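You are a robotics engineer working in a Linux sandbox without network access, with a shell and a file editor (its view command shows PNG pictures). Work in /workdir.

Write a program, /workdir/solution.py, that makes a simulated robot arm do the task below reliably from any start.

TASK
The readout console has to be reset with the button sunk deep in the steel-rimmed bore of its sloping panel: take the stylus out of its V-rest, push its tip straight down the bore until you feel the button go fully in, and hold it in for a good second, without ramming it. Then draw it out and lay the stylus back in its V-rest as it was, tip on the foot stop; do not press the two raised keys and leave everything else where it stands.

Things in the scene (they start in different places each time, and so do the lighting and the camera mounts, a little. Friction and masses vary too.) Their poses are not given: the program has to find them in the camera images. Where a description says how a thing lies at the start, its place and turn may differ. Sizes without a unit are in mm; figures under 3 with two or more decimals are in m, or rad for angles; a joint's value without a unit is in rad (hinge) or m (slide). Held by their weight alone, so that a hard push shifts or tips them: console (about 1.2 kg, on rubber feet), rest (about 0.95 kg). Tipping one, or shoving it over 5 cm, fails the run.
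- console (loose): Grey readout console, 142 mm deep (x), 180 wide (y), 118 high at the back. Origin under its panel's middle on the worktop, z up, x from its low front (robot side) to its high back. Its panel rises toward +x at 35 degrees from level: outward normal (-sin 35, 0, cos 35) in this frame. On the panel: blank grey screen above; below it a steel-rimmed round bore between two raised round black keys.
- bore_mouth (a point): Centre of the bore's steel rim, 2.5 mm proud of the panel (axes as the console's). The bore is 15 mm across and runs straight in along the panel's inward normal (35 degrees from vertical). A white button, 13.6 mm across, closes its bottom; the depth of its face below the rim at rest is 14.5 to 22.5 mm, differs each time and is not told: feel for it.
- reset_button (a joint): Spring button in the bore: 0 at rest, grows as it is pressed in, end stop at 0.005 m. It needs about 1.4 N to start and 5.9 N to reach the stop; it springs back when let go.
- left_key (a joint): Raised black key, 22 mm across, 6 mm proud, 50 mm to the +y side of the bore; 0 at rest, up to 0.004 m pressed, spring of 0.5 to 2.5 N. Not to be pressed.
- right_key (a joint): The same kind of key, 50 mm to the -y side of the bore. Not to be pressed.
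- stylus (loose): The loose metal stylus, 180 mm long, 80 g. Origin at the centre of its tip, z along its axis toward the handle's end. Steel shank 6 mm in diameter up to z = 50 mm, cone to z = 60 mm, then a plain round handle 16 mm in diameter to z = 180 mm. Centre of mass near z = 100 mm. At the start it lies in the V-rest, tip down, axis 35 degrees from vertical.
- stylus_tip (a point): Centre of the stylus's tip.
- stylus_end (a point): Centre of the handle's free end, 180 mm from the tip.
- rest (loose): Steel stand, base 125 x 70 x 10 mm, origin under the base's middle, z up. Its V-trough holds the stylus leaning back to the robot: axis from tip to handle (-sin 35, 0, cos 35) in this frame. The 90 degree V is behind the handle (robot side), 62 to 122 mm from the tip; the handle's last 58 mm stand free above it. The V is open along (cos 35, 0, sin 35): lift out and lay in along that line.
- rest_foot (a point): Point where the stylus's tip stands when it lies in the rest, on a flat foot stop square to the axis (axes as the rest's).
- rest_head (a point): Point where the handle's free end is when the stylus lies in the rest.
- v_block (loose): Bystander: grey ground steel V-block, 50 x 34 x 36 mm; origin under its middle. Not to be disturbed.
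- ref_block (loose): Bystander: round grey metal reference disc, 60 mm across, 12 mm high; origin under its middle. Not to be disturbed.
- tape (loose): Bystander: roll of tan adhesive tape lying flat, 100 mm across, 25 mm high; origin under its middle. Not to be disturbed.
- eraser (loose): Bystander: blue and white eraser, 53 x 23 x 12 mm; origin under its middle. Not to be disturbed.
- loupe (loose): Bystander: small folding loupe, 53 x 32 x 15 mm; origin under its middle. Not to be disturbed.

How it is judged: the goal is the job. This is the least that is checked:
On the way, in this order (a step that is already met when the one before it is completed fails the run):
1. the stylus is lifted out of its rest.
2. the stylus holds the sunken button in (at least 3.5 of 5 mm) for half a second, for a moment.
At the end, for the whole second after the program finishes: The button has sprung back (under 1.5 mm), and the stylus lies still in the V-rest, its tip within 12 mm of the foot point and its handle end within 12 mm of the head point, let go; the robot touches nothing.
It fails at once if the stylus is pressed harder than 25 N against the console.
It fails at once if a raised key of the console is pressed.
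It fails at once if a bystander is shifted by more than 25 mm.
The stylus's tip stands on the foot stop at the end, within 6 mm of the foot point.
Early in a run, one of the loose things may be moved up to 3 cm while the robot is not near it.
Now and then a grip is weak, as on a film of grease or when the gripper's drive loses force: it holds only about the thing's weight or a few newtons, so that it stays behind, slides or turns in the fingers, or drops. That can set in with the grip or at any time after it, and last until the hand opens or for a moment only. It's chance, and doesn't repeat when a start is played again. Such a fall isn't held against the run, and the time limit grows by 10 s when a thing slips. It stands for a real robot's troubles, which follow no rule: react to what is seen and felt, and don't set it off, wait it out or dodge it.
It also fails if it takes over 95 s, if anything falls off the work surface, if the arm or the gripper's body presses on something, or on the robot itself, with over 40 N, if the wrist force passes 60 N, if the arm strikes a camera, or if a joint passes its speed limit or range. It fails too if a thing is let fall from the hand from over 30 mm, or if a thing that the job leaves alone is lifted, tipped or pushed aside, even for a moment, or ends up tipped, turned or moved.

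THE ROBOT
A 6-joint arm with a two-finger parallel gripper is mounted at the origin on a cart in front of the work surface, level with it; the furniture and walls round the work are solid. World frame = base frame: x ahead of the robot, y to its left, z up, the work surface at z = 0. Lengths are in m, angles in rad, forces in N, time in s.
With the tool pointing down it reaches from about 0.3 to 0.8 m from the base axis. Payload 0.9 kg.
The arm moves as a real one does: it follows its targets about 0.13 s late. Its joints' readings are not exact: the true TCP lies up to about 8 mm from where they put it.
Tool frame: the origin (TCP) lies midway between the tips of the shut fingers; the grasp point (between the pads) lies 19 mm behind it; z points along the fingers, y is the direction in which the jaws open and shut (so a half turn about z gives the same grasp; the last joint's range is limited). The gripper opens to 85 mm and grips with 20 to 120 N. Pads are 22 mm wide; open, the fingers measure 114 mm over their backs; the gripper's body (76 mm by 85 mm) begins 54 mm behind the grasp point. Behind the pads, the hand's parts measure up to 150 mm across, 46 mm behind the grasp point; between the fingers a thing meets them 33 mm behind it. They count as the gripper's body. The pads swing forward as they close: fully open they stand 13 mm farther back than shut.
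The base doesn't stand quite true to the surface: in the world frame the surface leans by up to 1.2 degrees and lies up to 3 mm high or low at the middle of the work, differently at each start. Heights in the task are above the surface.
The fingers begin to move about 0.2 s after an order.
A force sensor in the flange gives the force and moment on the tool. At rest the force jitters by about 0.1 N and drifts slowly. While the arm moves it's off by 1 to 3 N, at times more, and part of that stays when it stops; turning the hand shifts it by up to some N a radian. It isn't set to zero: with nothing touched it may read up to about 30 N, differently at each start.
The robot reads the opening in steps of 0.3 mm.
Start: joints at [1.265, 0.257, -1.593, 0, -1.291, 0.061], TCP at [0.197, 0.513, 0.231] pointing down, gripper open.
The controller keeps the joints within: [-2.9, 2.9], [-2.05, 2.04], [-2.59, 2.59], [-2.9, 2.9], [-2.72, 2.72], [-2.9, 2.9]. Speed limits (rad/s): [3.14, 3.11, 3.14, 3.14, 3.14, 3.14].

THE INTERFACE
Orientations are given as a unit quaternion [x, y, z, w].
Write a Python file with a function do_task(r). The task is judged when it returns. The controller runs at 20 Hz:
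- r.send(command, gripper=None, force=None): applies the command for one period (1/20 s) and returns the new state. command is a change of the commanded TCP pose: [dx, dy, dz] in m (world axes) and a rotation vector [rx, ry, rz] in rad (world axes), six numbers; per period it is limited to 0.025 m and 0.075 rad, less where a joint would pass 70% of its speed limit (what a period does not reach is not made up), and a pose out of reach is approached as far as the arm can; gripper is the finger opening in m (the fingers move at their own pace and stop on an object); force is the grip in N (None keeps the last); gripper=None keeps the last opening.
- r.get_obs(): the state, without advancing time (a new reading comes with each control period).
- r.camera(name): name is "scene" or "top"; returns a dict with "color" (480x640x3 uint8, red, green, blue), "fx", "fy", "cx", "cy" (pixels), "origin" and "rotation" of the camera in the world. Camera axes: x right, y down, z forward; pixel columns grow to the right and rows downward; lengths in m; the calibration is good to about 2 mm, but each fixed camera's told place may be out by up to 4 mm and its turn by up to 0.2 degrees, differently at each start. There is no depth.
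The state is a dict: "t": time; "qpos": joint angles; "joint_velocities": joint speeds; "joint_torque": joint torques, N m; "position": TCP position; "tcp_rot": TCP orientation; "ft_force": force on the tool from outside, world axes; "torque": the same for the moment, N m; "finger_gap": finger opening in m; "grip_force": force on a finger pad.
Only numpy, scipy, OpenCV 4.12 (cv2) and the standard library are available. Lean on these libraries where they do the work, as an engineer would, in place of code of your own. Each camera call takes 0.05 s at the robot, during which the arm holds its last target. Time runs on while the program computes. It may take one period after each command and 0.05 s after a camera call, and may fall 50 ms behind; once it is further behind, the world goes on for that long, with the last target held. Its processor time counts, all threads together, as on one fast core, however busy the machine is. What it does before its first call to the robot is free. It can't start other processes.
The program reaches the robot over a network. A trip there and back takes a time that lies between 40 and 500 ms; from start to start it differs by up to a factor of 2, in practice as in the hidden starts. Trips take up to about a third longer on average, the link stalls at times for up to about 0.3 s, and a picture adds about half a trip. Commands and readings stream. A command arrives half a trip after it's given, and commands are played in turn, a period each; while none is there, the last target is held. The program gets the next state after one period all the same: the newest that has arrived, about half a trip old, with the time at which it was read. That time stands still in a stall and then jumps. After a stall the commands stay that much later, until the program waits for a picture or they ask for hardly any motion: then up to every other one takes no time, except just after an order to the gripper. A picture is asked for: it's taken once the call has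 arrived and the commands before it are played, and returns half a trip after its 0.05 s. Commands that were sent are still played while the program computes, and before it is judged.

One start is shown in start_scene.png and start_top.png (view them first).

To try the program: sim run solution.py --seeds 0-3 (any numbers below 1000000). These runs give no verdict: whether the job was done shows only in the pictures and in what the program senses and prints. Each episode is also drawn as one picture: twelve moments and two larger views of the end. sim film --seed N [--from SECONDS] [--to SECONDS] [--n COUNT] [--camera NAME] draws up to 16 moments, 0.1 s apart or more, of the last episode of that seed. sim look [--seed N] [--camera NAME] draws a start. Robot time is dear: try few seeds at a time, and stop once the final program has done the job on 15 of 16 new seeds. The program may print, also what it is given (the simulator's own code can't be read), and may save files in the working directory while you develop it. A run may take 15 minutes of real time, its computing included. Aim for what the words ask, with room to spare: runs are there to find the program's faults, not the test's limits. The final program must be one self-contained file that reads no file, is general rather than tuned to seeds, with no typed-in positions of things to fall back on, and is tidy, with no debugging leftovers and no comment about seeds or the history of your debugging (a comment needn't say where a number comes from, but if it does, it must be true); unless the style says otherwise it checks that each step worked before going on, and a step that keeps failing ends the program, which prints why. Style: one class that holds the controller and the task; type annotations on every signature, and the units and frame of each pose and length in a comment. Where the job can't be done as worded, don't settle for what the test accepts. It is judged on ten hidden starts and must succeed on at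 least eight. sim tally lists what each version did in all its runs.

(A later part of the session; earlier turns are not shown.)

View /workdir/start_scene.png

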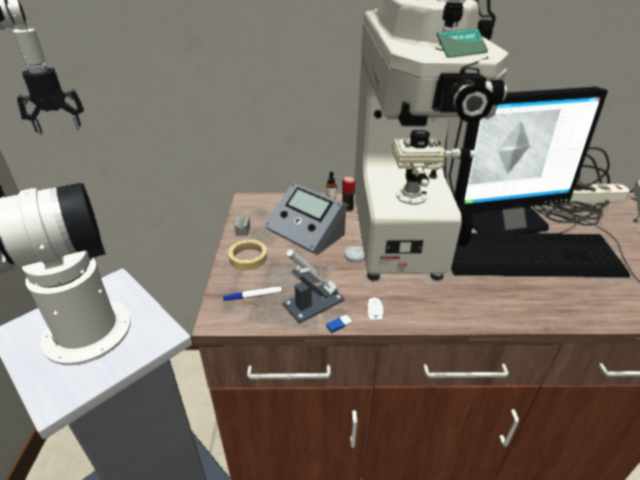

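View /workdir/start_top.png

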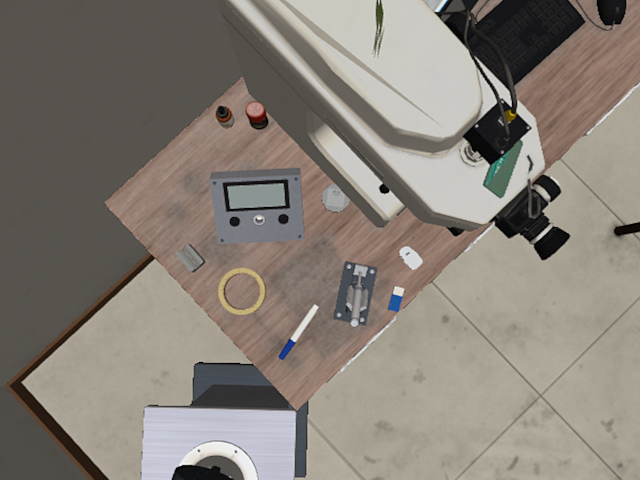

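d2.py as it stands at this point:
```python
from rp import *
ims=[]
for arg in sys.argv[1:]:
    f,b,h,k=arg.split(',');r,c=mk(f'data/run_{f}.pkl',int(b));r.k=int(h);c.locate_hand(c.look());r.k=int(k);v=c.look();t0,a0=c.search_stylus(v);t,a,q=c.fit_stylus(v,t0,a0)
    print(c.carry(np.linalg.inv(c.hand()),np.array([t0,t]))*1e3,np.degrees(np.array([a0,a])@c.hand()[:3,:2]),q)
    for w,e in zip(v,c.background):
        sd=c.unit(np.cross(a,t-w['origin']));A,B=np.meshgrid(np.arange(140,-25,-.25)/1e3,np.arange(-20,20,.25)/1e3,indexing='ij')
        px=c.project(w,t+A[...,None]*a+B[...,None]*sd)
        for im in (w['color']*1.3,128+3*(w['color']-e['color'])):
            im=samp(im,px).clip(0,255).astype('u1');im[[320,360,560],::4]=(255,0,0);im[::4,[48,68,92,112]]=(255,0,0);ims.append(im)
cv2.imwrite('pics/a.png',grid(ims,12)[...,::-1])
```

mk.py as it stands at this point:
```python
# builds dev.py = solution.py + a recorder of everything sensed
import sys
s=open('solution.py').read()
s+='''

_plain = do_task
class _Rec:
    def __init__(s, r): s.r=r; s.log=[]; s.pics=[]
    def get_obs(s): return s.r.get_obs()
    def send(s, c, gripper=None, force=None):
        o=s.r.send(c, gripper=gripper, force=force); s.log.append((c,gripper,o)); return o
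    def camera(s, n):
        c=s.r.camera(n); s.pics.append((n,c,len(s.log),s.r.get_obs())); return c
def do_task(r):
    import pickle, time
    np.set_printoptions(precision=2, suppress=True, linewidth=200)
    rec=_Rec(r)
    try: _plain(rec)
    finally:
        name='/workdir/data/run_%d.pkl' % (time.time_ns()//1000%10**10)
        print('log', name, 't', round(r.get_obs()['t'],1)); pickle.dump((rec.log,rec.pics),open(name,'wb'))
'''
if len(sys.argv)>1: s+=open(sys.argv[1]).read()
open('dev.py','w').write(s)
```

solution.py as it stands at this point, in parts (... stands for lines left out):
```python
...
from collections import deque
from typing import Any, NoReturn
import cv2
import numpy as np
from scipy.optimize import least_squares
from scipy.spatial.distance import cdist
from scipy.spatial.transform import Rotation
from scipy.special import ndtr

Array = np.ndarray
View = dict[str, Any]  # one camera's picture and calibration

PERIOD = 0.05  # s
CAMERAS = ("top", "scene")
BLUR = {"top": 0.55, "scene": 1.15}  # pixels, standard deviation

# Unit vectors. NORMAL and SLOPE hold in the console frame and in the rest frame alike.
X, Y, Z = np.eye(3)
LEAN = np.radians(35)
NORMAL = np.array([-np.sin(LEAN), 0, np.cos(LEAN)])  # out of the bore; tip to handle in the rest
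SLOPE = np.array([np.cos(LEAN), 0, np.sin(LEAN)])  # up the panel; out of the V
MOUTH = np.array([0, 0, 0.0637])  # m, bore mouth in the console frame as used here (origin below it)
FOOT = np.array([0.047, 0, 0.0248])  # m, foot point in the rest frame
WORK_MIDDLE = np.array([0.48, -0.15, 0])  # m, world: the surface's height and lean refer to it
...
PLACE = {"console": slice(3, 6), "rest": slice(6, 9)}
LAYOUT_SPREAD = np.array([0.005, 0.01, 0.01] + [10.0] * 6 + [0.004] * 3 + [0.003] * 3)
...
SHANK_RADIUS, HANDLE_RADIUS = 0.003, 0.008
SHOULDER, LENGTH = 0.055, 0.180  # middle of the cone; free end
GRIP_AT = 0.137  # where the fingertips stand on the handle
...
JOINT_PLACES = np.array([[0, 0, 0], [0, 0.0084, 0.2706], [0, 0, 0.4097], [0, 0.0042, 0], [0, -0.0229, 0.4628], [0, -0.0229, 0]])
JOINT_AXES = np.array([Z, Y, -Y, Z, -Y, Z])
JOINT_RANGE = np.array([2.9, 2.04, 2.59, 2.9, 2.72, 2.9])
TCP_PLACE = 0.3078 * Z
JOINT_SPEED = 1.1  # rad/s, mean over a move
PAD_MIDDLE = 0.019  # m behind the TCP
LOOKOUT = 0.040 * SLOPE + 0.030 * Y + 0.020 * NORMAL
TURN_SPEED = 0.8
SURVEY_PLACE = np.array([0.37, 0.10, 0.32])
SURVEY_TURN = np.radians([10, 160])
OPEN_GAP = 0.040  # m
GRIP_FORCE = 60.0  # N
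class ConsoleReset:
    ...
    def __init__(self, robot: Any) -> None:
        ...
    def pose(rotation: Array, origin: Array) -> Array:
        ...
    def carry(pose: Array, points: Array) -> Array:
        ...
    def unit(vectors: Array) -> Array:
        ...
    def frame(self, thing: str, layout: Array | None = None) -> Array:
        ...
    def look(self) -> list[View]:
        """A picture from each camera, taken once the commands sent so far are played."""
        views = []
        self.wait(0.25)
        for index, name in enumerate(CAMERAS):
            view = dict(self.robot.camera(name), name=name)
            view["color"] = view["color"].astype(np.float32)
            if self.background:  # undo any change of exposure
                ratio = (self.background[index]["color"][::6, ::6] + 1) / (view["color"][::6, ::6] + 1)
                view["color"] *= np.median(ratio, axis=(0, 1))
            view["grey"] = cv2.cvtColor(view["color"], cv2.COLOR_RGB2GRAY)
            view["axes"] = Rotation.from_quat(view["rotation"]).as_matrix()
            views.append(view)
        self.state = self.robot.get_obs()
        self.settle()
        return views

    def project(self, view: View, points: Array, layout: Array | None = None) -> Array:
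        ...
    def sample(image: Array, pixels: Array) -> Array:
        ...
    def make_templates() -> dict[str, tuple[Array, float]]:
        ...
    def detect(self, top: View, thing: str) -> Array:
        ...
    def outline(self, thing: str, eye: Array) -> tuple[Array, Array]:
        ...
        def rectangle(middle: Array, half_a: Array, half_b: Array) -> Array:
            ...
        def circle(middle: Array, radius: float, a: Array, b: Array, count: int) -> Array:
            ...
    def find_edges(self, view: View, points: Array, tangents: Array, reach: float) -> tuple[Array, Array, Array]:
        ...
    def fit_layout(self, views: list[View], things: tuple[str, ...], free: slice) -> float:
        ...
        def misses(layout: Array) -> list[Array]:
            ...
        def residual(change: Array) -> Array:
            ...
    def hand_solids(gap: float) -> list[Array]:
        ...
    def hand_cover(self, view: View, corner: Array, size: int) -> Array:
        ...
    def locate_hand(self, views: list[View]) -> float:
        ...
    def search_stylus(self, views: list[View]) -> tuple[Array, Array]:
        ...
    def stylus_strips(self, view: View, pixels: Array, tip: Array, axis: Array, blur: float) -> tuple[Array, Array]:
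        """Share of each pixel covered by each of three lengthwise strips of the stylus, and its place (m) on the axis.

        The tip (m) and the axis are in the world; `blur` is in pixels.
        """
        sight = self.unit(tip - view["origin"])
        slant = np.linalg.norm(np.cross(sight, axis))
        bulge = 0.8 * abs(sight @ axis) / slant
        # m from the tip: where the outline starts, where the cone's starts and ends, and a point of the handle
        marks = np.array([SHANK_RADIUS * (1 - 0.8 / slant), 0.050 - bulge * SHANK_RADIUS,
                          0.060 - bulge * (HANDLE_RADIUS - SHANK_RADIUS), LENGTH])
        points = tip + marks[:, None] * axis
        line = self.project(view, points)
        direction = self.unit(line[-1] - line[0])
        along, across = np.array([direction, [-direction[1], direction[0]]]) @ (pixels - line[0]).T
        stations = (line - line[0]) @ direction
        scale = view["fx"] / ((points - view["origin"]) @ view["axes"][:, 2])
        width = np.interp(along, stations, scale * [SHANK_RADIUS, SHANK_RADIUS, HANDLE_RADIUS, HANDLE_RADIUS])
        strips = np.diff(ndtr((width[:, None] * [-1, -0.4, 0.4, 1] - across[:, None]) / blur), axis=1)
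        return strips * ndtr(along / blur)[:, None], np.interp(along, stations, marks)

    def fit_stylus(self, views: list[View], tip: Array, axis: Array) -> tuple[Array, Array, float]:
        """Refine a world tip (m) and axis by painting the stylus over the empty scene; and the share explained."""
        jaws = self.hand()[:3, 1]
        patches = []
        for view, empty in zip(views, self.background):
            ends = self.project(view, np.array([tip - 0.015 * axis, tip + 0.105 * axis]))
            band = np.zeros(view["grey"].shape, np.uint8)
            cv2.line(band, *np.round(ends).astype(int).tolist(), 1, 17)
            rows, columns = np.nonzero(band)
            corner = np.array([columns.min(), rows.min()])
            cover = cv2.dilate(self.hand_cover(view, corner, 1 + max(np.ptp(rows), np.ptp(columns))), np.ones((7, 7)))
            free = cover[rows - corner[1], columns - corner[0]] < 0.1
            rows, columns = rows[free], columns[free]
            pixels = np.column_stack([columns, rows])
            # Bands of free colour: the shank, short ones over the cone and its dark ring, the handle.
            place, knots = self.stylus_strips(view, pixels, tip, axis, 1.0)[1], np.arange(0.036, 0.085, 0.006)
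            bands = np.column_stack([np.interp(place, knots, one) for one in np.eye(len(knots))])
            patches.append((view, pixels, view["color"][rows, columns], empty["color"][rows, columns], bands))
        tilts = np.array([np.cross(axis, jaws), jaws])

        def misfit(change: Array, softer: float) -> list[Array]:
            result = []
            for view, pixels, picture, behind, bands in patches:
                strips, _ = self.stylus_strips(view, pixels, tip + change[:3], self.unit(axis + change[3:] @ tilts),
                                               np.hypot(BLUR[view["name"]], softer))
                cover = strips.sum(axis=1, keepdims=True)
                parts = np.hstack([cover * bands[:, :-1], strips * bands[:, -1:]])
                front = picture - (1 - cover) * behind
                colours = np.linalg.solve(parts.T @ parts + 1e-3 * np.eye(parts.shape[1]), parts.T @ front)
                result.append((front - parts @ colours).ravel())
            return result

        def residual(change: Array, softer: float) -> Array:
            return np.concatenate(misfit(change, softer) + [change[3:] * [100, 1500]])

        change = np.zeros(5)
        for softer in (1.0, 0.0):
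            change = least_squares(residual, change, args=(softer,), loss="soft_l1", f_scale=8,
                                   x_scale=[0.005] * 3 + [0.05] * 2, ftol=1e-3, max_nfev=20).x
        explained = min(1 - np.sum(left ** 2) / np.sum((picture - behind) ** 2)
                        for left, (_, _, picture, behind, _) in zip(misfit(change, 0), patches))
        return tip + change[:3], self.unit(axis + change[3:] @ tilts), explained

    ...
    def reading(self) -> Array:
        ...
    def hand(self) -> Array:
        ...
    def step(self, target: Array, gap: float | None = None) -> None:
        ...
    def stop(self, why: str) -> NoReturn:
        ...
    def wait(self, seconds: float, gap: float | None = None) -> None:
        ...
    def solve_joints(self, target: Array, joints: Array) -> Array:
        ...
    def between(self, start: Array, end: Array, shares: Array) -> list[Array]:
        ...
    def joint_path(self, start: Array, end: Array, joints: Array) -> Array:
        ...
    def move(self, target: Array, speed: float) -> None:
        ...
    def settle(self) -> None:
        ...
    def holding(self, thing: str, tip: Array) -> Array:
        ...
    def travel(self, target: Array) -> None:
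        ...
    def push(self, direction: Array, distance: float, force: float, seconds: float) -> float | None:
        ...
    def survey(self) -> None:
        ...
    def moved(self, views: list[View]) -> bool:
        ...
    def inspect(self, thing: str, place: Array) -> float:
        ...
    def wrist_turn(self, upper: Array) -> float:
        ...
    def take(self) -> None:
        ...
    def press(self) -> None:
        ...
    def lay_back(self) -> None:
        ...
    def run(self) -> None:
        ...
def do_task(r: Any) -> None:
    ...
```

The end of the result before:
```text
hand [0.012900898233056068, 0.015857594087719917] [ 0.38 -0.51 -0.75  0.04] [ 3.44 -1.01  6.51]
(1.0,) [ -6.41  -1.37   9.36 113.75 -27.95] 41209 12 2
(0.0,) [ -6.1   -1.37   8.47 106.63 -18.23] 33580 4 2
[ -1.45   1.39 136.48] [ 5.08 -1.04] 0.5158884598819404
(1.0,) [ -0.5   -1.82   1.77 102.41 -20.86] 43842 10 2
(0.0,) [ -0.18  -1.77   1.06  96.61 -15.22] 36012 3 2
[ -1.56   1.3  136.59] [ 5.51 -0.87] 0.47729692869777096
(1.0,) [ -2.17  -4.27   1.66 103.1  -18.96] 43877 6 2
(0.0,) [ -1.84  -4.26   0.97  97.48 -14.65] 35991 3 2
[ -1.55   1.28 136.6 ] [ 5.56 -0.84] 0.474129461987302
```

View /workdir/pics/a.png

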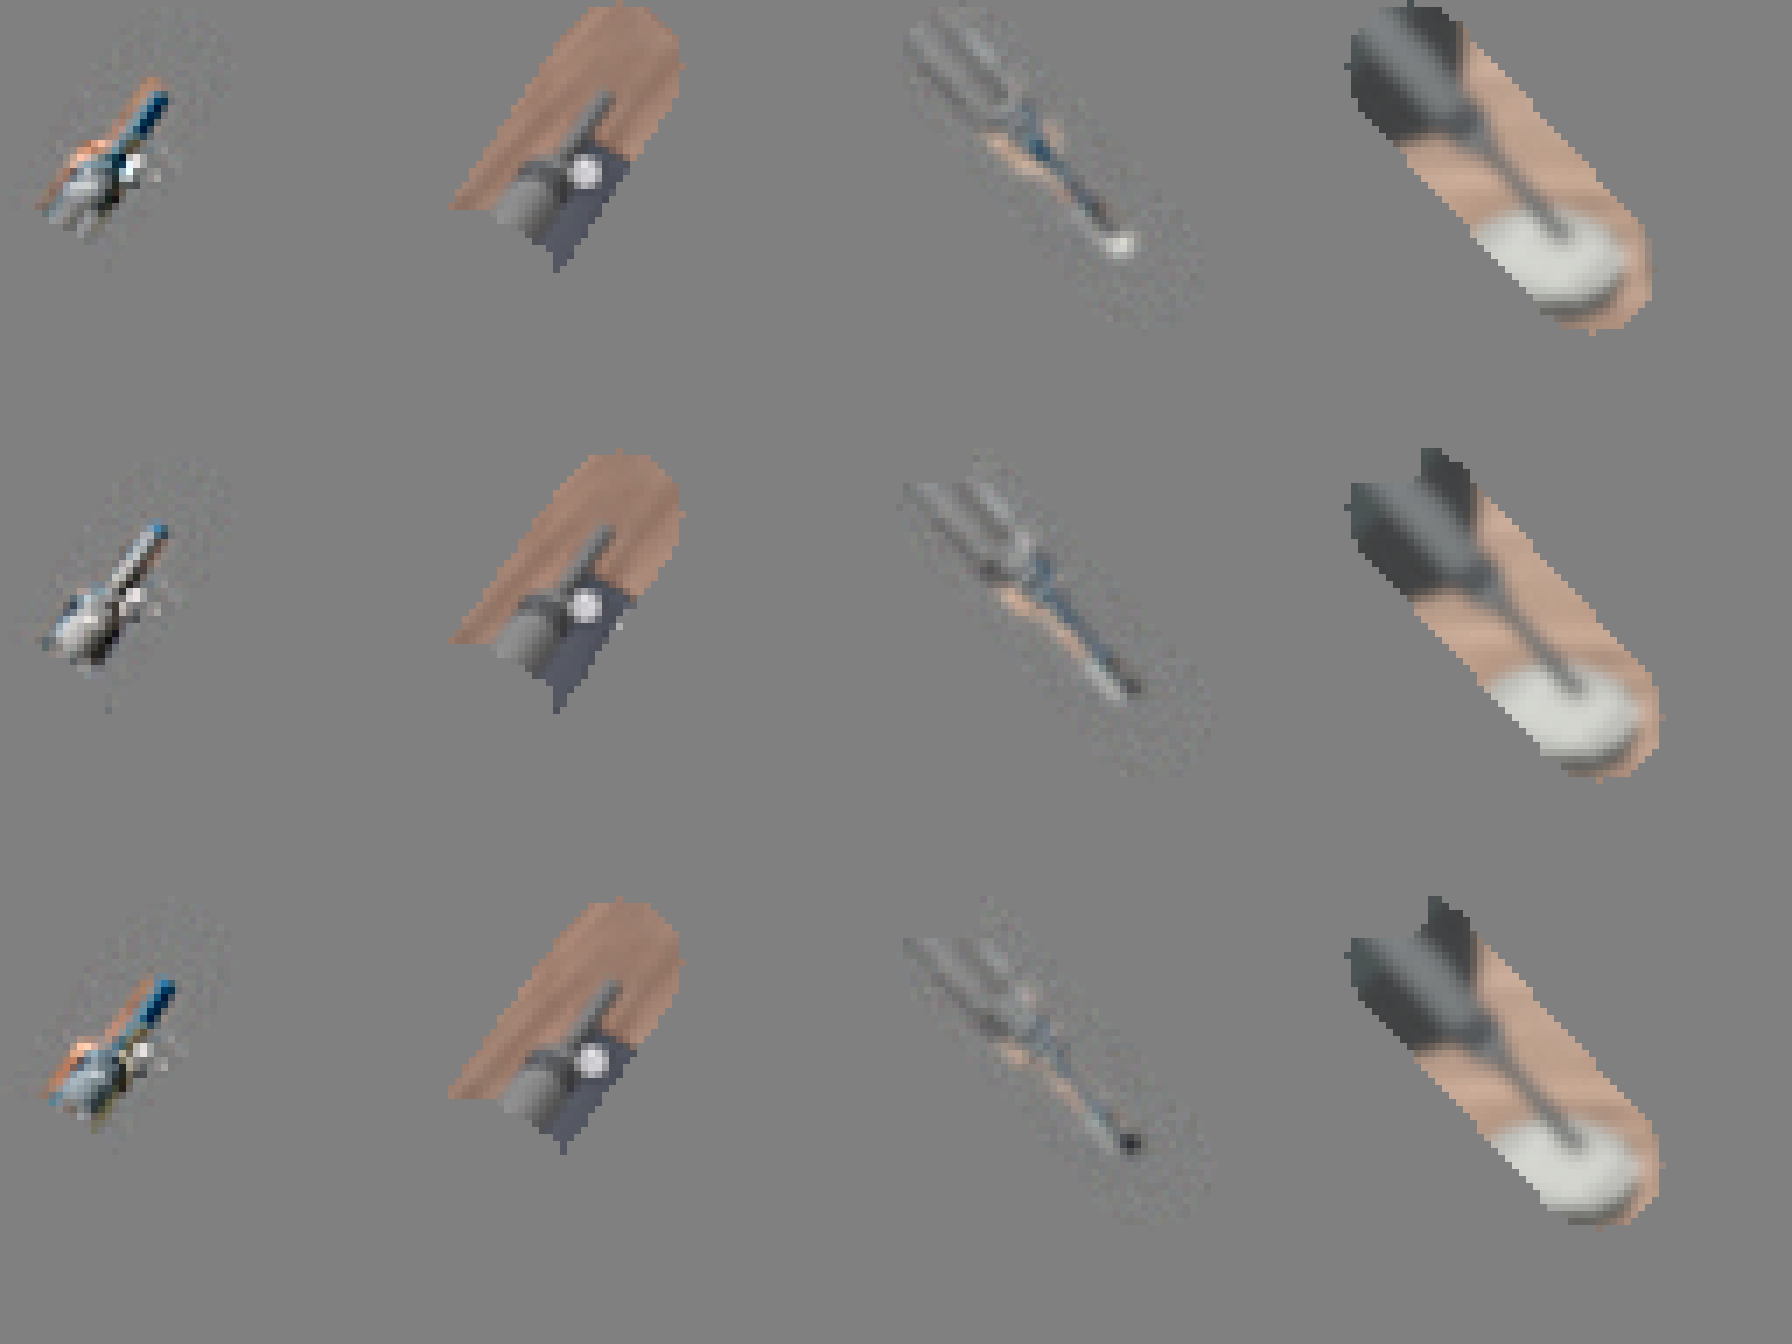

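```bash
cd /workdir; python3 - <<'E'
s=open('solution.py').read()
s=s.replace('''BLUR = {"top": 0.55, "scene": 1.15}  # pixels, standard deviation''','''BLUR = {"top": 0.85, "scene": 1.15}  # pixels, standard deviation; the top picture is softened to this
# Red, green and blue to brightness and two hues. The hues count more, as shading leaves them alone.
TONES = np.array([[0.3, 0.3, 0.3], [1.0, 0.0, -1.0], [-0.6, 1.2, -0.6]], np.float32).T''')
s=s.replace('''            if self.background:  # undo''','''            if name == "top":  # takes out the halo that this camera's sharpening draws round edges
                view["color"] = cv2.GaussianBlur(view["color"], (0, 0), 0.75)
            if self.background:  # undo''')
s=s.replace('''view["color"][rows, columns], empty["color"][rows, columns], bands''','''view["color"][rows, columns] @ TONES, empty["color"][rows, columns] @ TONES, bands''')
s=s.replace("parts = np.hstack([cover * bands[:, :-1], strips * bands[:, -1:]])","parts = np.hstack([cover * bands, strips[:, ::2]])  # each side strip has one shading throughout")
s=s.replace("np.ones((7, 7))","np.ones((3, 3))").replace("< 0.1\n","< 0.05\n")
s=s.replace('''            return np.concatenate(misfit(change, softer) + [change[3:] * [100, 1500]])
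''','''            near, way = self.carry(to_tool, tip + change[:3]), to_tool[:3, :3] @ (axis + change[3:] @ tilts)
            between_pads = (near - way * (near[2] + PAD_MIDDLE) / way[2])[:2]
            return np.concatenate(misfit(change, softer) + [np.tile(np.r_[1000 * between_pads, 250 * way[1]], 24)])
''')
s=s.replace('''        tilts = np.array([np.cross(axis, jaws), jaws])''','''        tilts, to_tool = np.array([np.cross(axis, jaws), jaws]), np.linalg.inv(self.hand())''')
s=s.replace("f_scale=8,","f_scale=4,").replace("(1.0, 0.0)","(0.8, 0.0)")
open('solution.py','w').write(s)
E
python3 d2.py 8414504844,2,3,4 8414504844,2,3,5 8414504844,6,3,7 8401411646,2,3,4 8401411646,5,3,6 8144163673,2,3,4 8145654958,2,3,4 | grep -v hand; sed -i 's/128+3\*res/128+3*res/' d3.py
```

View /workdir/pics/a.png

```text
[[ -2.83  -0.   142.98]
 [ -0.71  -1.83 136.09]] [[ 1.    0.  ]
 [-0.21  0.03]] 0.9740480950022989
[[  5.55   0.   139.9 ]
 [  1.91  -3.43 135.31]] [[-2.    0.  ]
 [-0.16  0.4 ]] 0.941628271445496
[[  5.44   0.   136.9 ]
 [  2.42  -3.22 135.43]] [[-2.    0.  ]
 [-0.25  0.41]] 0.9410263400201314
[[  2.88   0.   145.97]
 [  0.17   1.37 135.8 ]] [[-1.   -0.  ]
 [ 0.37 -0.08]] 0.9379539028450155
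[[  2.83   0.   142.98]
 [ -0.28   2.19 135.21]] [[-1.   -0.  ]
 [ 0.58 -0.23]] 0.9454564064323049
[[ -2.88   0.   145.97]
 [ -0.13  -1.99 137.23]] [[ 1.   -0.  ]
 [ 0.05  0.12]] 0.9717177136903158
[[ -2.88   0.   145.97]
 [ -0.22  -2.84 137.18]] [[ 1.    0.  ]
 [-0.37  0.39]] 0.9769491949395189
```

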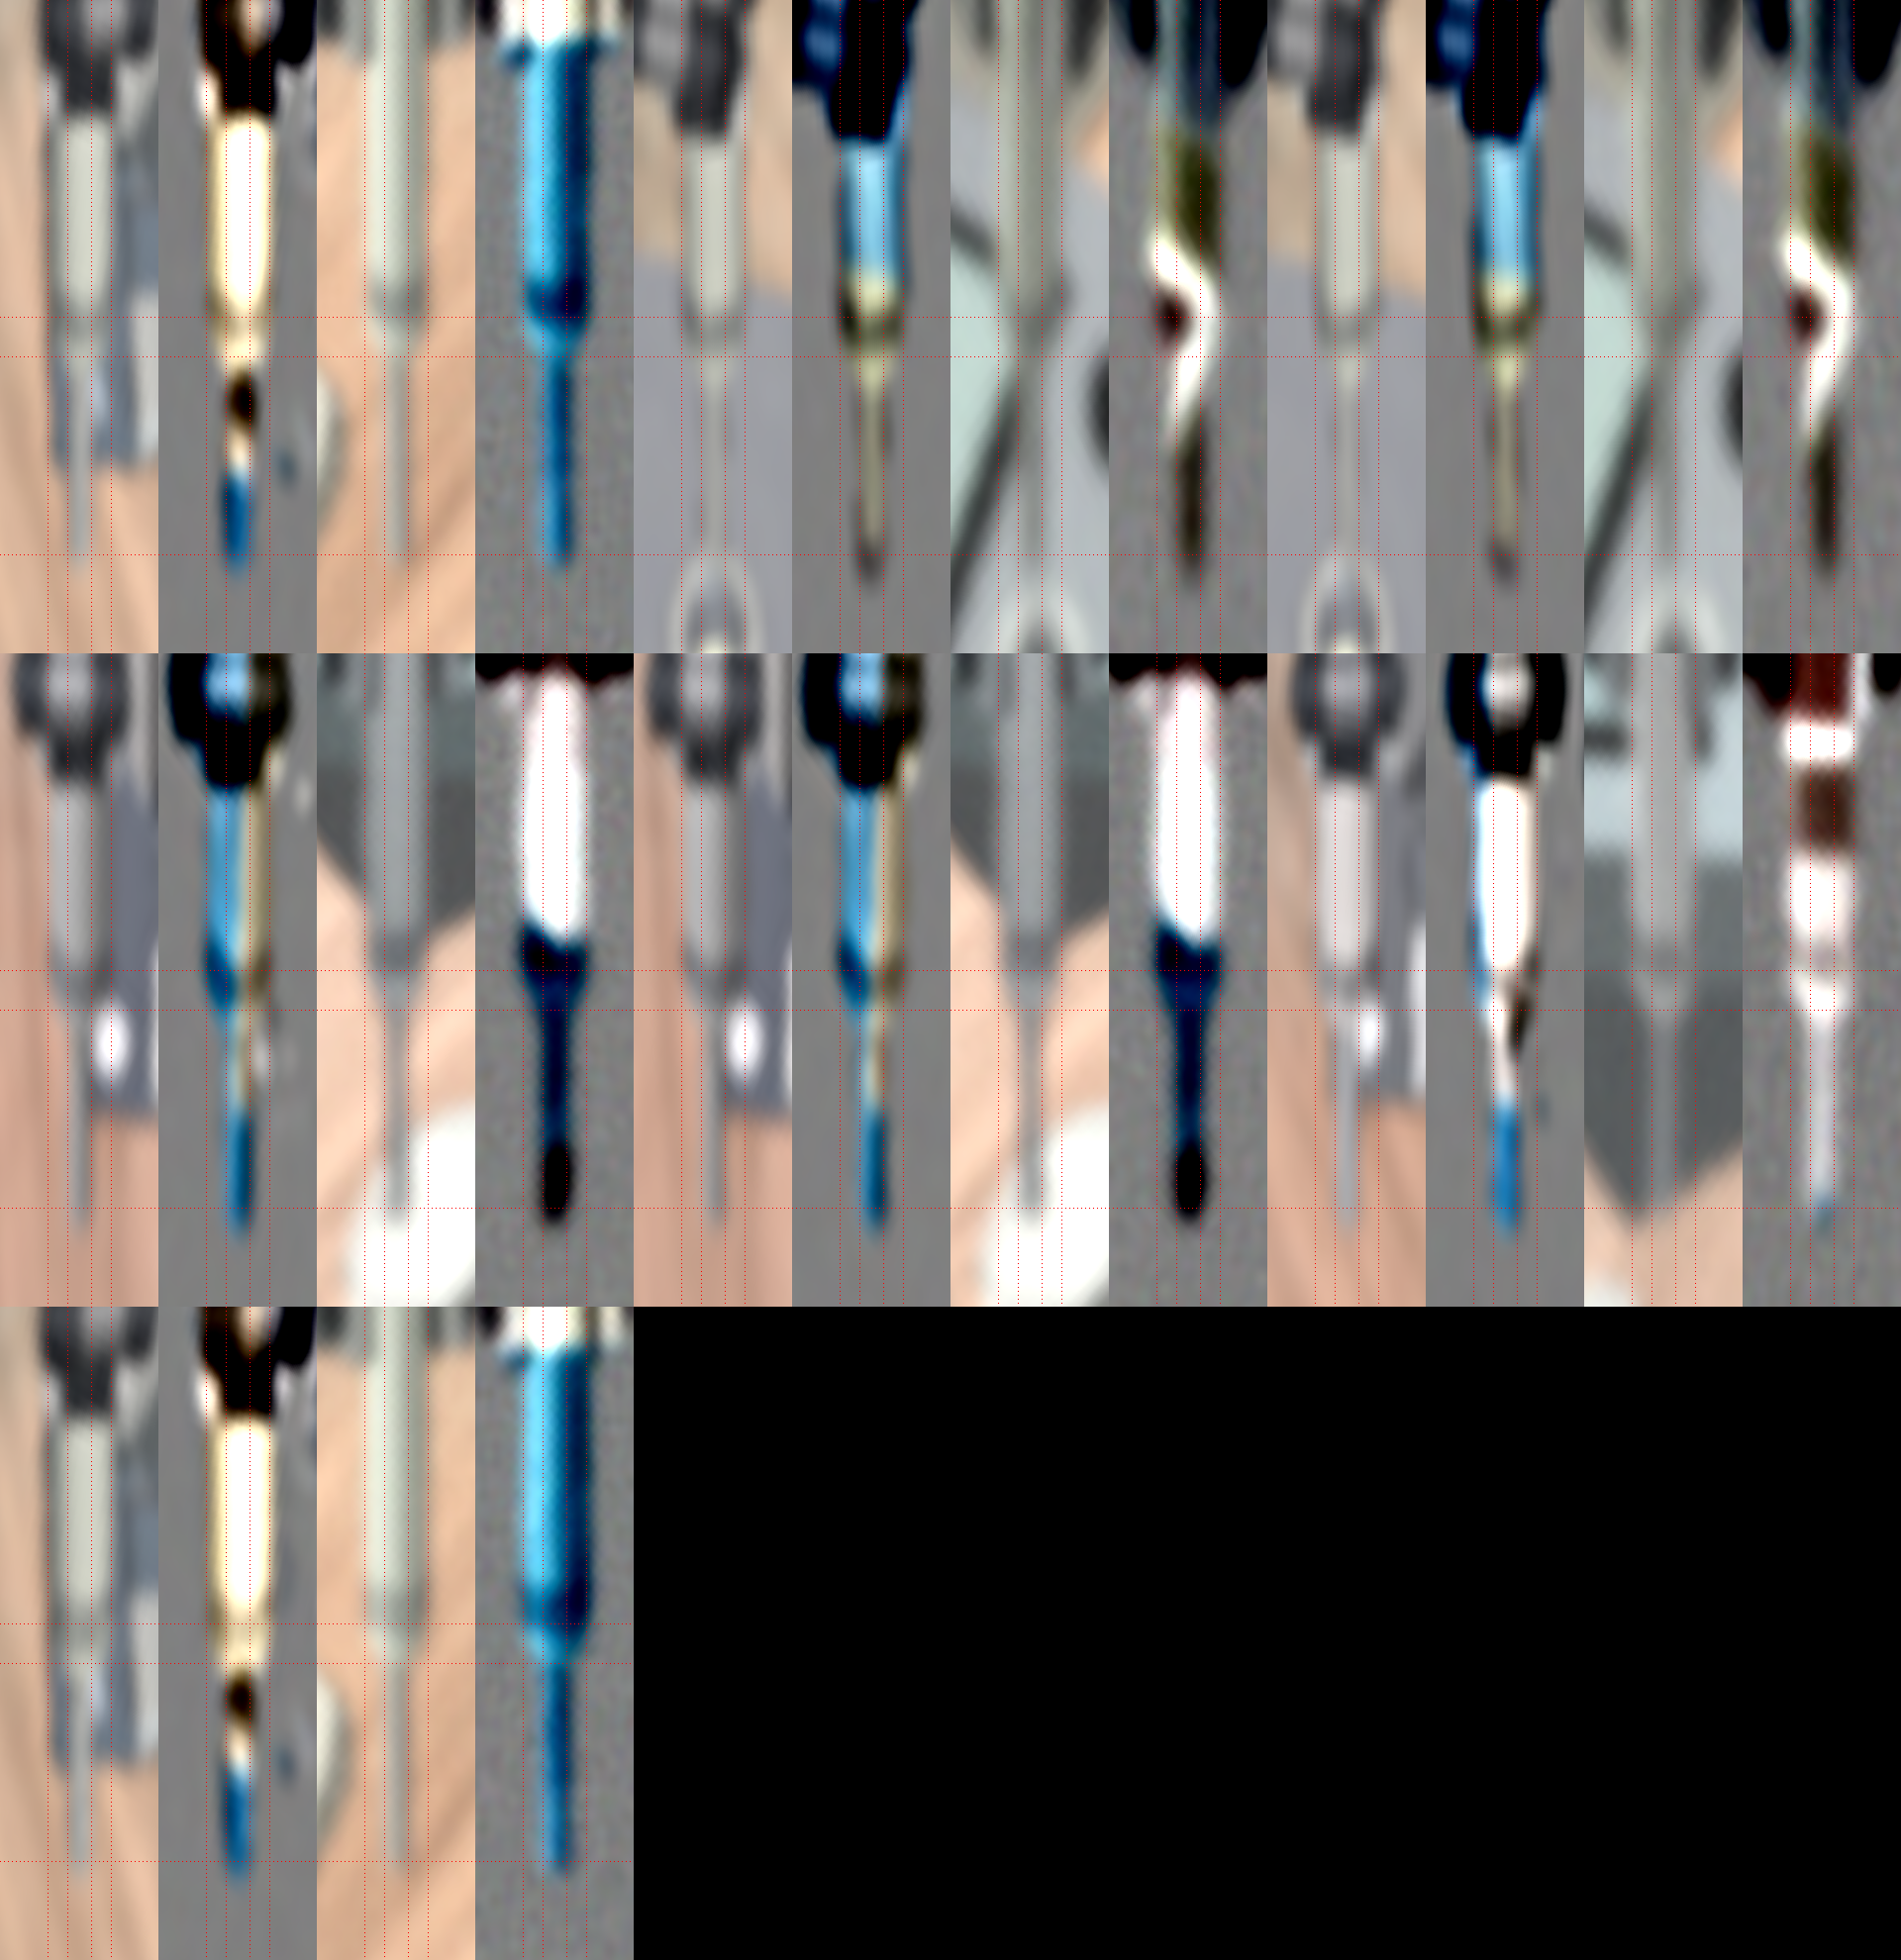

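```bash
cd /workdir; python3 mk.py; sim run dev.py --seeds 2-3
```

```text
seed 2: ran (48.3 s, 0.45 s of it while the program computed)
  peaks (forces smoothed over 0.04 s; joint_speed as a share of its limit): {'wrist_N': 18.37, 'joint_speed': 0.46}
  printed:
    survey 2.9 0.76 [   1.6   13.8   -9.8  558.6  -20.4 -212.2  486.7 -239.  -585.1    3.7   -1.     2.5   -2.2   -0.9   -1.1]
       same console 0.01survey 9.2 0.76 [   2.    14.8  -13.6  573.5  -10.3 -210.9  486.7 -238.9 -585.7    2.3   -1.4    3.8   -1.9   -0.8   -2.2]
       same console 1.0   same rest 1.0hand [0.009484576992690563, 0.014182309620082378] [ 0.43 -0.57 -0.83  0.05] [ 3.34 -0.91  7.31]
    grip 0.014601999999999999 58.38669151067734 [-0.54 -0.81 -4.31]
       same console 1.0   same rest 0.94 inspect rest 18.4 tip [  0.1   1.4 135.6] axis [ 0.4 -0.1] 0.94 gap 0.014601999999999999 58.2
       same console 1.0   same rest 0.97 inspect console 22.4 tip [  0.8   3.1 131.9] axis [ 0.5 -0.4] 0.92 gap 0.014601999999999999 58.2
       same console 1.0   same rest 0.97 inspect console 24.2 tip [ -0.2   2.4 132.4] axis [ 0.3 -0.1] 0.97 gap 0.014601999999999999 58.2
      29.80 cmd 21.02 read 19.17 F 1.97 [-0.4  0.  -0.3]
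      29.85 cmd 21.42 read 19.36 F 2.24 [-0.4  0.2 -0.3]
      29.87 cmd 21.55 read 19.41 F 2.32 [-0.6 -0.1 -0.4]
      29.92 cmd 21.58 read 19.53 F 2.15 [-0.7  0.  -0.5]
      29.97 cmd 21.74 read 19.60 F 2.67 [-0.6 -0.2 -0.4]
      30.10 cmd 21.74 read 20.00 F 2.42 [-0.6  0.  -0.4]
      30.12 cmd 22.14 read 20.12 F 2.61 [-0.4 -0.1 -0.3]
      30.18 cmd 22.22 read 20.39 F 3.00 [-0.3  0.5 -0.3]
      30.23 cmd 22.39 read 20.66 F 3.42 [-0.5  0.6 -0.4]
      30.31 cmd 22.56 read 21.08 F 3.58 [-0.5  0.1 -0.4]
      30.36 cmd 22.93 read 21.33 F 4.02 [-0.4  0.3 -0.3]
      30.41 cmd 23.08 read 21.53 F 4.25 [-0.4  0.6 -0.3]
      30.43 cmd 23.22 read 21.58 F 4.15 [-0.2  0.5 -0.2]
      30.48 cmd 23.29 read 21.70 F 4.33 [-0.5  0.2 -0.4]
      30.52 cmd 23.36 read 21.78 F 4.24 [-0.8  0.4 -0.6]
      30.55 cmd 23.47 read 21.84 F 4.24 [-0.5  0.5 -0.4]
      30.57 cmd 23.53 read 21.91 F 4.28 [-0.4  0.2 -0.3]
      30.62 cmd 23.59 read 22.07 F 4.52 [-0.6  0.3 -0.5]
      30.63 cmd 23.69 read 22.10 F 4.69 [-0.8  0.2 -0.6]
      30.63 cmd 23.69 read 22.10 F 4.69 [-0.8  0.2 -0.6]
      30.63 cmd 23.69 read 22.10 F 4.69 [-0.8  0.2 -0.6]
      30.82 cmd 23.69 read 22.55 F 4.91 [-0.5  0.3 -0.4]
      30.95 cmd 24.07 read 23.12 F 5.12 [-0.5  0.  -0.3]
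      30.98 cmd 24.47 read 23.21 F 5.44 [-0.5  0.1 -0.4]
      31.02 cmd 24.60 read 23.32 F 5.48 [-0.5 -0.3 -0.3]
      31.07 cmd 24.70 read 23.39 F 5.40 [-0.3  0.  -0.2]
      31.15 cmd 24.79 read 23.44 F 5.90 [-0.4  0.3 -0.3]
      31.20 cmd 24.79 read 23.51 F 7.27 [-0.5  0.  -0.4]
      31.25 cmd 24.79 read 23.59 F 8.82 [-0.6  0.  -0.4]
      31.30 cmd 24.79 read 23.64 F 9.91 [-0.5 -0.1 -0.4]
      31.35 cmd 24.79 read 23.69 F 11.07 [-0.9 -0.  -0.6]
      31.40 cmd 24.79 read 23.83 F 14.14 [-1.2  0.7 -1. ]
      31.44 cmd 24.79 read 23.98 F 17.37 [-1.2  0.6 -0.9]
      31.49 cmd 24.79 read 24.11 F 19.09 [-1.6  0.6 -1.2]
      31.53 cmd 24.79 read 24.20 F 17.96 [-1.5  0.6 -1.1]
      31.54 cmd 24.79 read 24.21 F 17.91 [-1.7  0.6 -1.2]
      31.59 cmd 24.79 read 24.29 F 18.27 [-1.7  0.6 -1.3]
      31.64 cmd 24.79 read 24.32 F 18.31 [-1.5  0.7 -1.2]
      31.68 cmd 24.79 read 24.33 F 18.73 [-1.4  0.8 -1.1]
      31.70 cmd 24.79 read 24.33 F 18.57 [-1.4  0.8 -1.1]
      31.75 cmd 24.79 read 24.33 F 18.33 [-1.4  0.4 -1. ]
      31.80 cmd 24.79 read 24.34 F 18.34 [-1.5  0.7 -1.1]
      31.95 cmd 24.79 read 24.33 F 18.39 [-1.6  0.7 -1.2]
      31.96 cmd 24.79 read 24.32 F 18.31 [-1.5  1.  -1.2]
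      31.99 cmd 24.79 read 24.34 F 18.36 [-1.5  0.7 -1.2]
      32.04 cmd 24.79 read 24.33 F 18.51 [-1.5  0.8 -1.2]
      32.09 cmd 24.79 read 24.34 F 18.51 [-1.6  0.7 -1.2]
      32.18 cmd 24.79 read 24.33 F 18.46 [-1.6  0.9 -1.3]
      32.23 cmd 24.79 read 24.33 F 18.34 [-1.4  0.6 -1.1]
      32.30 cmd 24.79 read 24.33 F 18.40 [-1.5  0.7 -1.2]
      32.35 cmd 24.79 read 24.34 F 18.58 [-1.6  0.7 -1.2]
      32.40 cmd 24.79 read 24.34 F 18.31 [-1.6  0.7 -1.2]
      32.45 cmd 24.79 read 24.34 F 18.55 [-1.4  0.9 -1.1]
      32.48 cmd 24.79 read 24.34 F 18.53 [-1.4  0.9 -1.1]
      32.52 cmd 24.79 read 24.34 F 18.60 [-1.4  0.9 -1.1]
      32.55 cmd 24.79 read 24.33 F 18.52 [-1.5  1.  -1.2]
      32.60 cmd 24.79 read 24.33 F 18.49 [-1.5  0.8 -1.2]
      32.65 cmd 24.79 read 24.34 F 18.61 [-1.7  0.7 -1.3]
      32.74 cmd 24.79 read 24.34 F 18.54 [-1.7  0.9 -1.3]
      32.79 cmd 24.79 read 24.33 F 18.39 [-1.6  0.9 -1.2]
    depth 0.02033474957343098
       same console 0.85   same rest 0.94 inspect rest 37.9 tip [  0.1   1.8 134.1] axis [ 0.5 -0. ] 0.93 gap 0.014601999999999999 58.2
    vs grasp [-1.51 -3.2   3.45]
    V None
      43.28 cmd 2.20 read 0.99 F 3.34 [-0.2 -0.8  0.2]
    foot 0.000992631519635286
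    log /workdir/data/run_8664437933.pkl t 46.8
seed 3: ran (54.14 s, 0.5 s of it while the program computed)
  peaks (forces smoothed over 0.04 s; joint_speed as a share of its limit): {'wrist_N': 20.53, 'joint_speed': 0.31}
  printed:
    survey 3.0 0.74 [   0.4    1.   -24.6  532.4  -50.5  108.8  446.8 -287.  -498.9    0.3   -1.8    2.5   -0.7   -0.2   -1. ]
       same console 0.01survey 11.8 0.76 [  -0.     2.7  -24.3  553.3  -58.5  108.9  446.8 -287.  -498.5   -0.7   -2.6    2.9   -0.7   -0.4   -1.1]
       same console 1.0   same rest 1.0hand [0.010767040774226189, 0.014186307787895203] [ 0.3  -0.38 -0.53  0.  ] [-0.63 -6.17  7.09]
    grip 0.014601999999999999 58.25970500707626 [ 0.5   0.84 -2.67]
       same console 1.0   same rest 0.85 inspect rest 22.2 tip [ -0.8  -2.4 134.8] axis [0.1 0.5] 0.96 gap 0.014601999999999999 58.1
       same console 1.0   same rest 0.9 inspect console 26.2 tip [  0.4  -1.7 134.9] axis [-0.2 -0.2] 0.98 gap 0.014601999999999999 58.2
       same console 1.0   same rest 0.9 inspect console 28.5 tip [  1.5  -1.4 134.2] axis [-0.1 -0.3] 0.97 gap 0.014601999999999999 58.2
      35.08 cmd 22.76 read 20.53 F 1.94 [-1.3 -0.2 -1. ]
      35.13 cmd 22.80 read 20.85 F 2.31 [-1.  -0.2 -0.7]
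      35.18 cmd 23.02 read 21.22 F 2.34 [-1.  -0.2 -0.8]
      35.22 cmd 23.38 read 21.48 F 2.64 [-1.1 -0.2 -0.8]
      35.27 cmd 23.57 read 21.81 F 3.06 [-1.3 -0.1 -1. ]
      35.32 cmd 23.80 read 22.00 F 3.57 [-1.2 -0.2 -0.9]
      35.37 cmd 23.86 read 22.09 F 3.71 [-0.8 -0.3 -0.6]
      35.38 cmd 23.91 read 22.10 F 3.87 [-1.2 -0.3 -0.9]
      35.41 cmd 23.91 read 22.12 F 3.74 [-1.2 -0.  -0.9]
      35.46 cmd 23.94 read 22.16 F 3.84 [-1.4 -0.1 -1. ]
      35.51 cmd 23.95 read 22.24 F 3.99 [-1.3 -0.3 -1. ]
      35.59 cmd 23.99 read 22.54 F 3.95 [-1.  -0.2 -0.7]
      35.64 cmd 24.30 read 22.68 F 4.01 [-1.1 -0.3 -0.8]
      35.69 cmd 24.43 read 22.82 F 4.53 [-0.8 -0.2 -0.6]
      35.74 cmd 24.44 read 22.97 F 4.25 [-0.8 -0.5 -0.6]
      35.79 cmd 24.66 read 23.20 F 4.52 [-0.6 -0.6 -0.5]
      35.84 cmd 24.82 read 23.46 F 4.78 [-0.9 -0.3 -0.7]
      35.89 cmd 25.02 read 23.70 F 4.94 [-0.8 -0.3 -0.6]
      36.00 cmd 25.22 read 23.97 F 5.18 [-0.8  0.1 -0.6]
      36.05 cmd 25.42 read 23.99 F 4.97 [-1.  -0.3 -0.8]
      36.07 cmd 25.50 read 24.00 F 5.19 [-0.9 -0.2 -0.7]
      36.08 cmd 25.50 read 24.00 F 5.07 [-1.  -0.3 -0.7]
      36.13 cmd 25.50 read 24.03 F 5.21 [-1.  -0.4 -0.8]
      36.18 cmd 25.50 read 24.12 F 5.34 [-1.1  0.2 -0.8]
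      36.23 cmd 25.54 read 24.30 F 5.64 [-1.  -0.1 -0.8]
      36.34 cmd 25.64 read 24.48 F 7.73 [-1.5  0.1 -1.1]
      36.39 cmd 25.64 read 24.55 F 9.19 [-1.6 -0.1 -1.2]
      36.45 cmd 25.64 read 24.67 F 11.79 [-1.6 -0.  -1.2]
      36.50 cmd 25.64 read 24.77 F 14.15 [-1.9  0.1 -1.4]
      36.55 cmd 25.64 read 24.88 F 16.03 [-2.1  0.  -1.5]
      36.60 cmd 25.64 read 24.99 F 18.15 [-2.2  0.1 -1.6]
      36.65 cmd 25.64 read 25.06 F 19.30 [-2.3  0.  -1.7]
      36.70 cmd 25.64 read 25.08 F 19.39 [-2.4  0.2 -1.7]
      36.75 cmd 25.64 read 25.08 F 19.48 [-2.3 -0.  -1.7]
      36.76 cmd 25.64 read 25.08 F 19.53 [-2.3  0.  -1.7]
      36.78 cmd 25.64 read 25.09 F 19.75 [-2.3 -0.  -1.7]
      36.83 cmd 25.64 read 25.13 F 20.78 [-2.3  0.1 -1.7]
      36.88 cmd 25.64 read 25.16 F 21.07 [-2.3 -0.1 -1.7]
      36.95 cmd 25.64 read 25.17 F 20.93 [-2.4  0.1 -1.8]
      36.95 cmd 25.64 read 25.17 F 20.93 [-2.4  0.1 -1.8]
      36.95 cmd 25.64 read 25.17 F 20.93 [-2.4  0.1 -1.8]
      37.12 cmd 25.64 read 25.16 F 20.87 [-2.4  0.  -1.8]
      37.17 cmd 25.64 read 25.17 F 21.09 [-2.4  0.1 -1.7]
      37.22 cmd 25.64 read 25.17 F 21.14 [-2.2  0.1 -1.6]
      37.27 cmd 25.64 read 25.17 F 21.03 [-2.3  0.1 -1.7]
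      37.34 cmd 25.64 read 25.16 F 21.25 [-2.4 -0.  -1.7]
      37.39 cmd 25.64 read 25.16 F 20.99 [-2.2  0.2 -1.6]
      37.44 cmd 25.64 read 25.16 F 21.14 [-2.3 -0.  -1.7]
      37.49 cmd 25.64 read 25.16 F 20.97 [-2.3  0.2 -1.7]
      37.54 cmd 25.64 read 25.16 F 21.12 [-2.3  0.  -1.7]
      37.59 cmd 25.64 read 25.16 F 21.00 [-2.3 -0.1 -1.7]
      37.64 cmd 25.64 read 25.16 F 20.93 [-2.2  0.1 -1.6]
      37.69 cmd 25.64 read 25.16 F 21.02 [-2.4  0.2 -1.8]
      37.74 cmd 25.64 read 25.17 F 21.02 [-2.4  0.1 -1.8]
      37.79 cmd 25.64 read 25.17 F 21.13 [-2.3  0.1 -1.7]
      37.80 cmd 25.64 read 25.16 F 21.32 [-2.3  0.2 -1.7]
      37.85 cmd 25.64 read 25.16 F 20.96 [-2.3 -0.1 -1.7]
      37.90 cmd 25.64 read 25.16 F 21.11 [-2.3  0.1 -1.7]
    depth 0.02116282623312588
       same console 1.0   same rest 0.85 inspect rest 43.1 tip [ -0.6  -2.5 134.5] axis [-0.2  0.4] 0.97 gap 0.014601999999999999 58.2
    vs grasp [1.41 3.11 3.07]
    V None
      48.90 cmd 2.31 read 1.32 F 2.19 [0.5 0.9 0. ]
    foot 0.0013249682993653812
    log /workdir/data/run_8678663445.pkl t 52.6
seed 2 drawn, picture: /workdir/pics/film_22_2.png
seed 3 drawn, picture: /workdir/pics/film_22_3.png
2 run
```

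View /workdir/pics/film_22_3.png

```bash
cd /workdir; cp solution.py bak1.py; for v in "SHANK_RADIUS * (1 - 0.8 \/ slant)" "0.001" "0.0025"; do sed "s/SHANK_RADIUS \* (1 - 0.8 \/ slant)/$v/" bak1.py > solution.py; echo $v; python3 d2.py 8664437933,2,3,4 8664437933,2,3,5 8664437933,2,3,6 8678663445,2,3,4 8678663445,2,3,6 8414504844,2,3,4 8414504844,2,3,5 8144163673,2,3,4 | grep '^ \[.*\]\] \[\[' | cut -c1-30| tr '\n' ' '; echo; done; cp bak1.py solution.py
```

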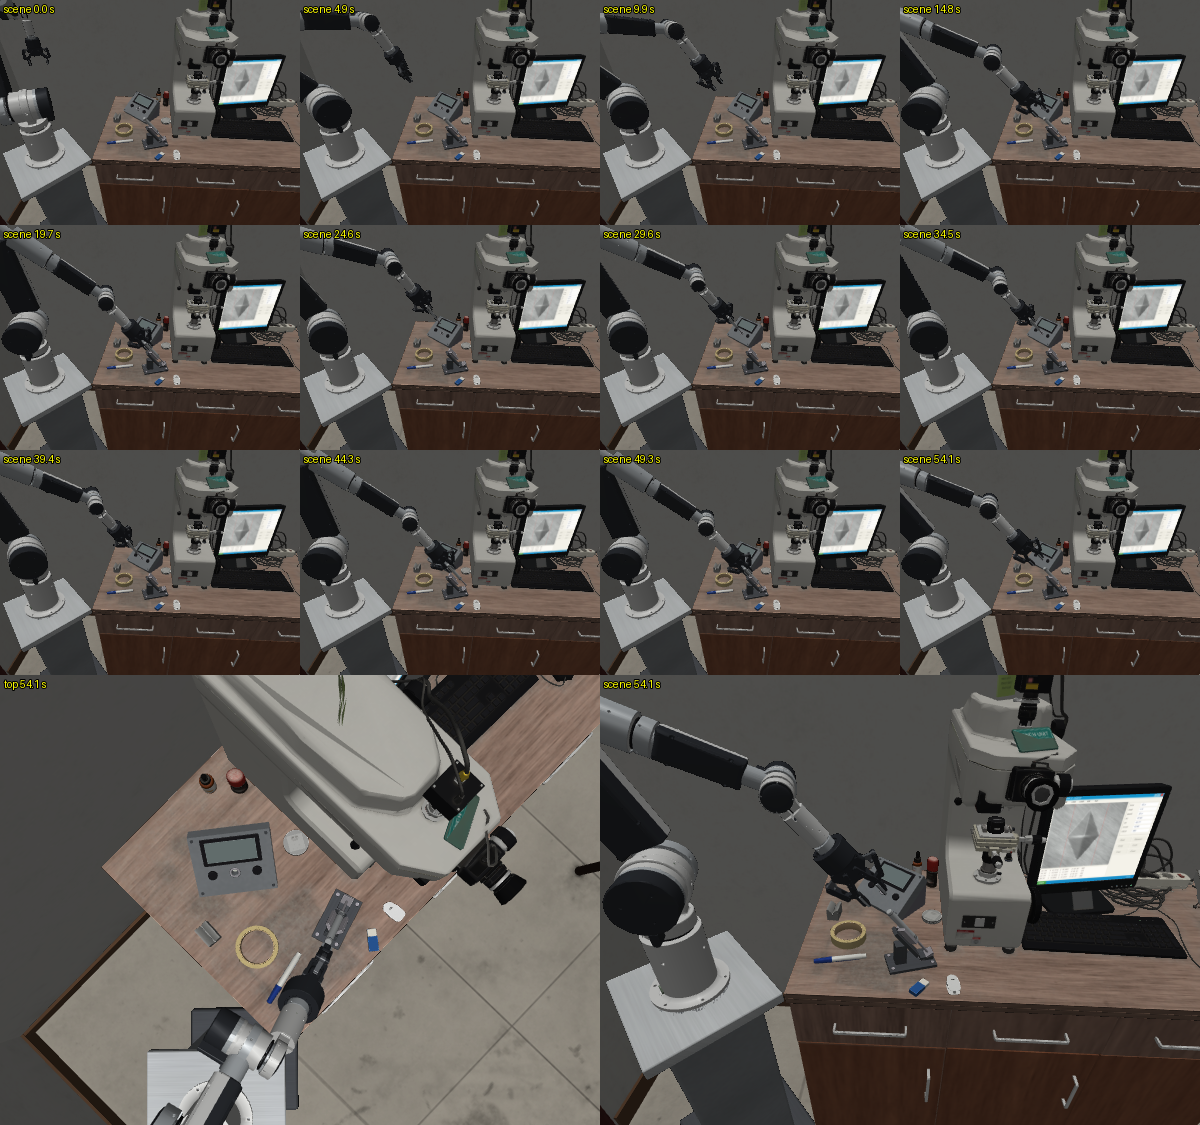

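```text
SHANK_RADIUS bak1.py cap.py d.py d2.py d3.py data dev.py fit.py g.py hc.py ik.py kf.py kin.py lib.py mk.py pics ren.py rp.py solution.py start_scene.png start_top.png t1.py v.py (1 - 0.8 \/ slant)
 [  0.13   1.31 135.7 ]] [[-1.  [  0.82   2.94 132.05]] [[ 0.  [ -0.18   2.31 132.89]] [[-0.  [ -0.81  -2.2  134.99]] [[-0.  [  1.49  -1.2  134.79]] [[-1.  [ -0.71  -1.83 136.09]] [[ 1.  [  1.91  -3.43 135.31]] [[-2.  [ -0.13  -1.99 137.23]] [[ 1. 
0.001
 [  0.05   1.36 135.96]] [[-1.  [  0.78   3.01 132.73]] [[ 0.  [ -0.19   2.35 133.76]] [[-0.  [ -0.79  -2.32 136.05]] [[-0.  [  1.57  -1.22 135.73]] [[-1.  [ -0.71  -1.89 136.94]] [[ 1.  [  1.97  -3.48 137.42]] [[-2.  [ -0.11  -2.   137.53]] [[ 1. 
0.0025
 [  0.02   1.39 136.38]] [[-1.  [  0.75   3.04 132.8 ]] [[ 0.  [ -0.17   2.35 135.27]] [[-0.  [ -0.76  -2.38 136.55]] [[-0.  [  1.53  -1.25 138.25]] [[-1.  [ -0.7   -1.89 138.35]] [[ 1.  [  2.01  -3.52 138.26]] [[-2.  [ -0.1   -1.96 137.59]] [[ 1.
```

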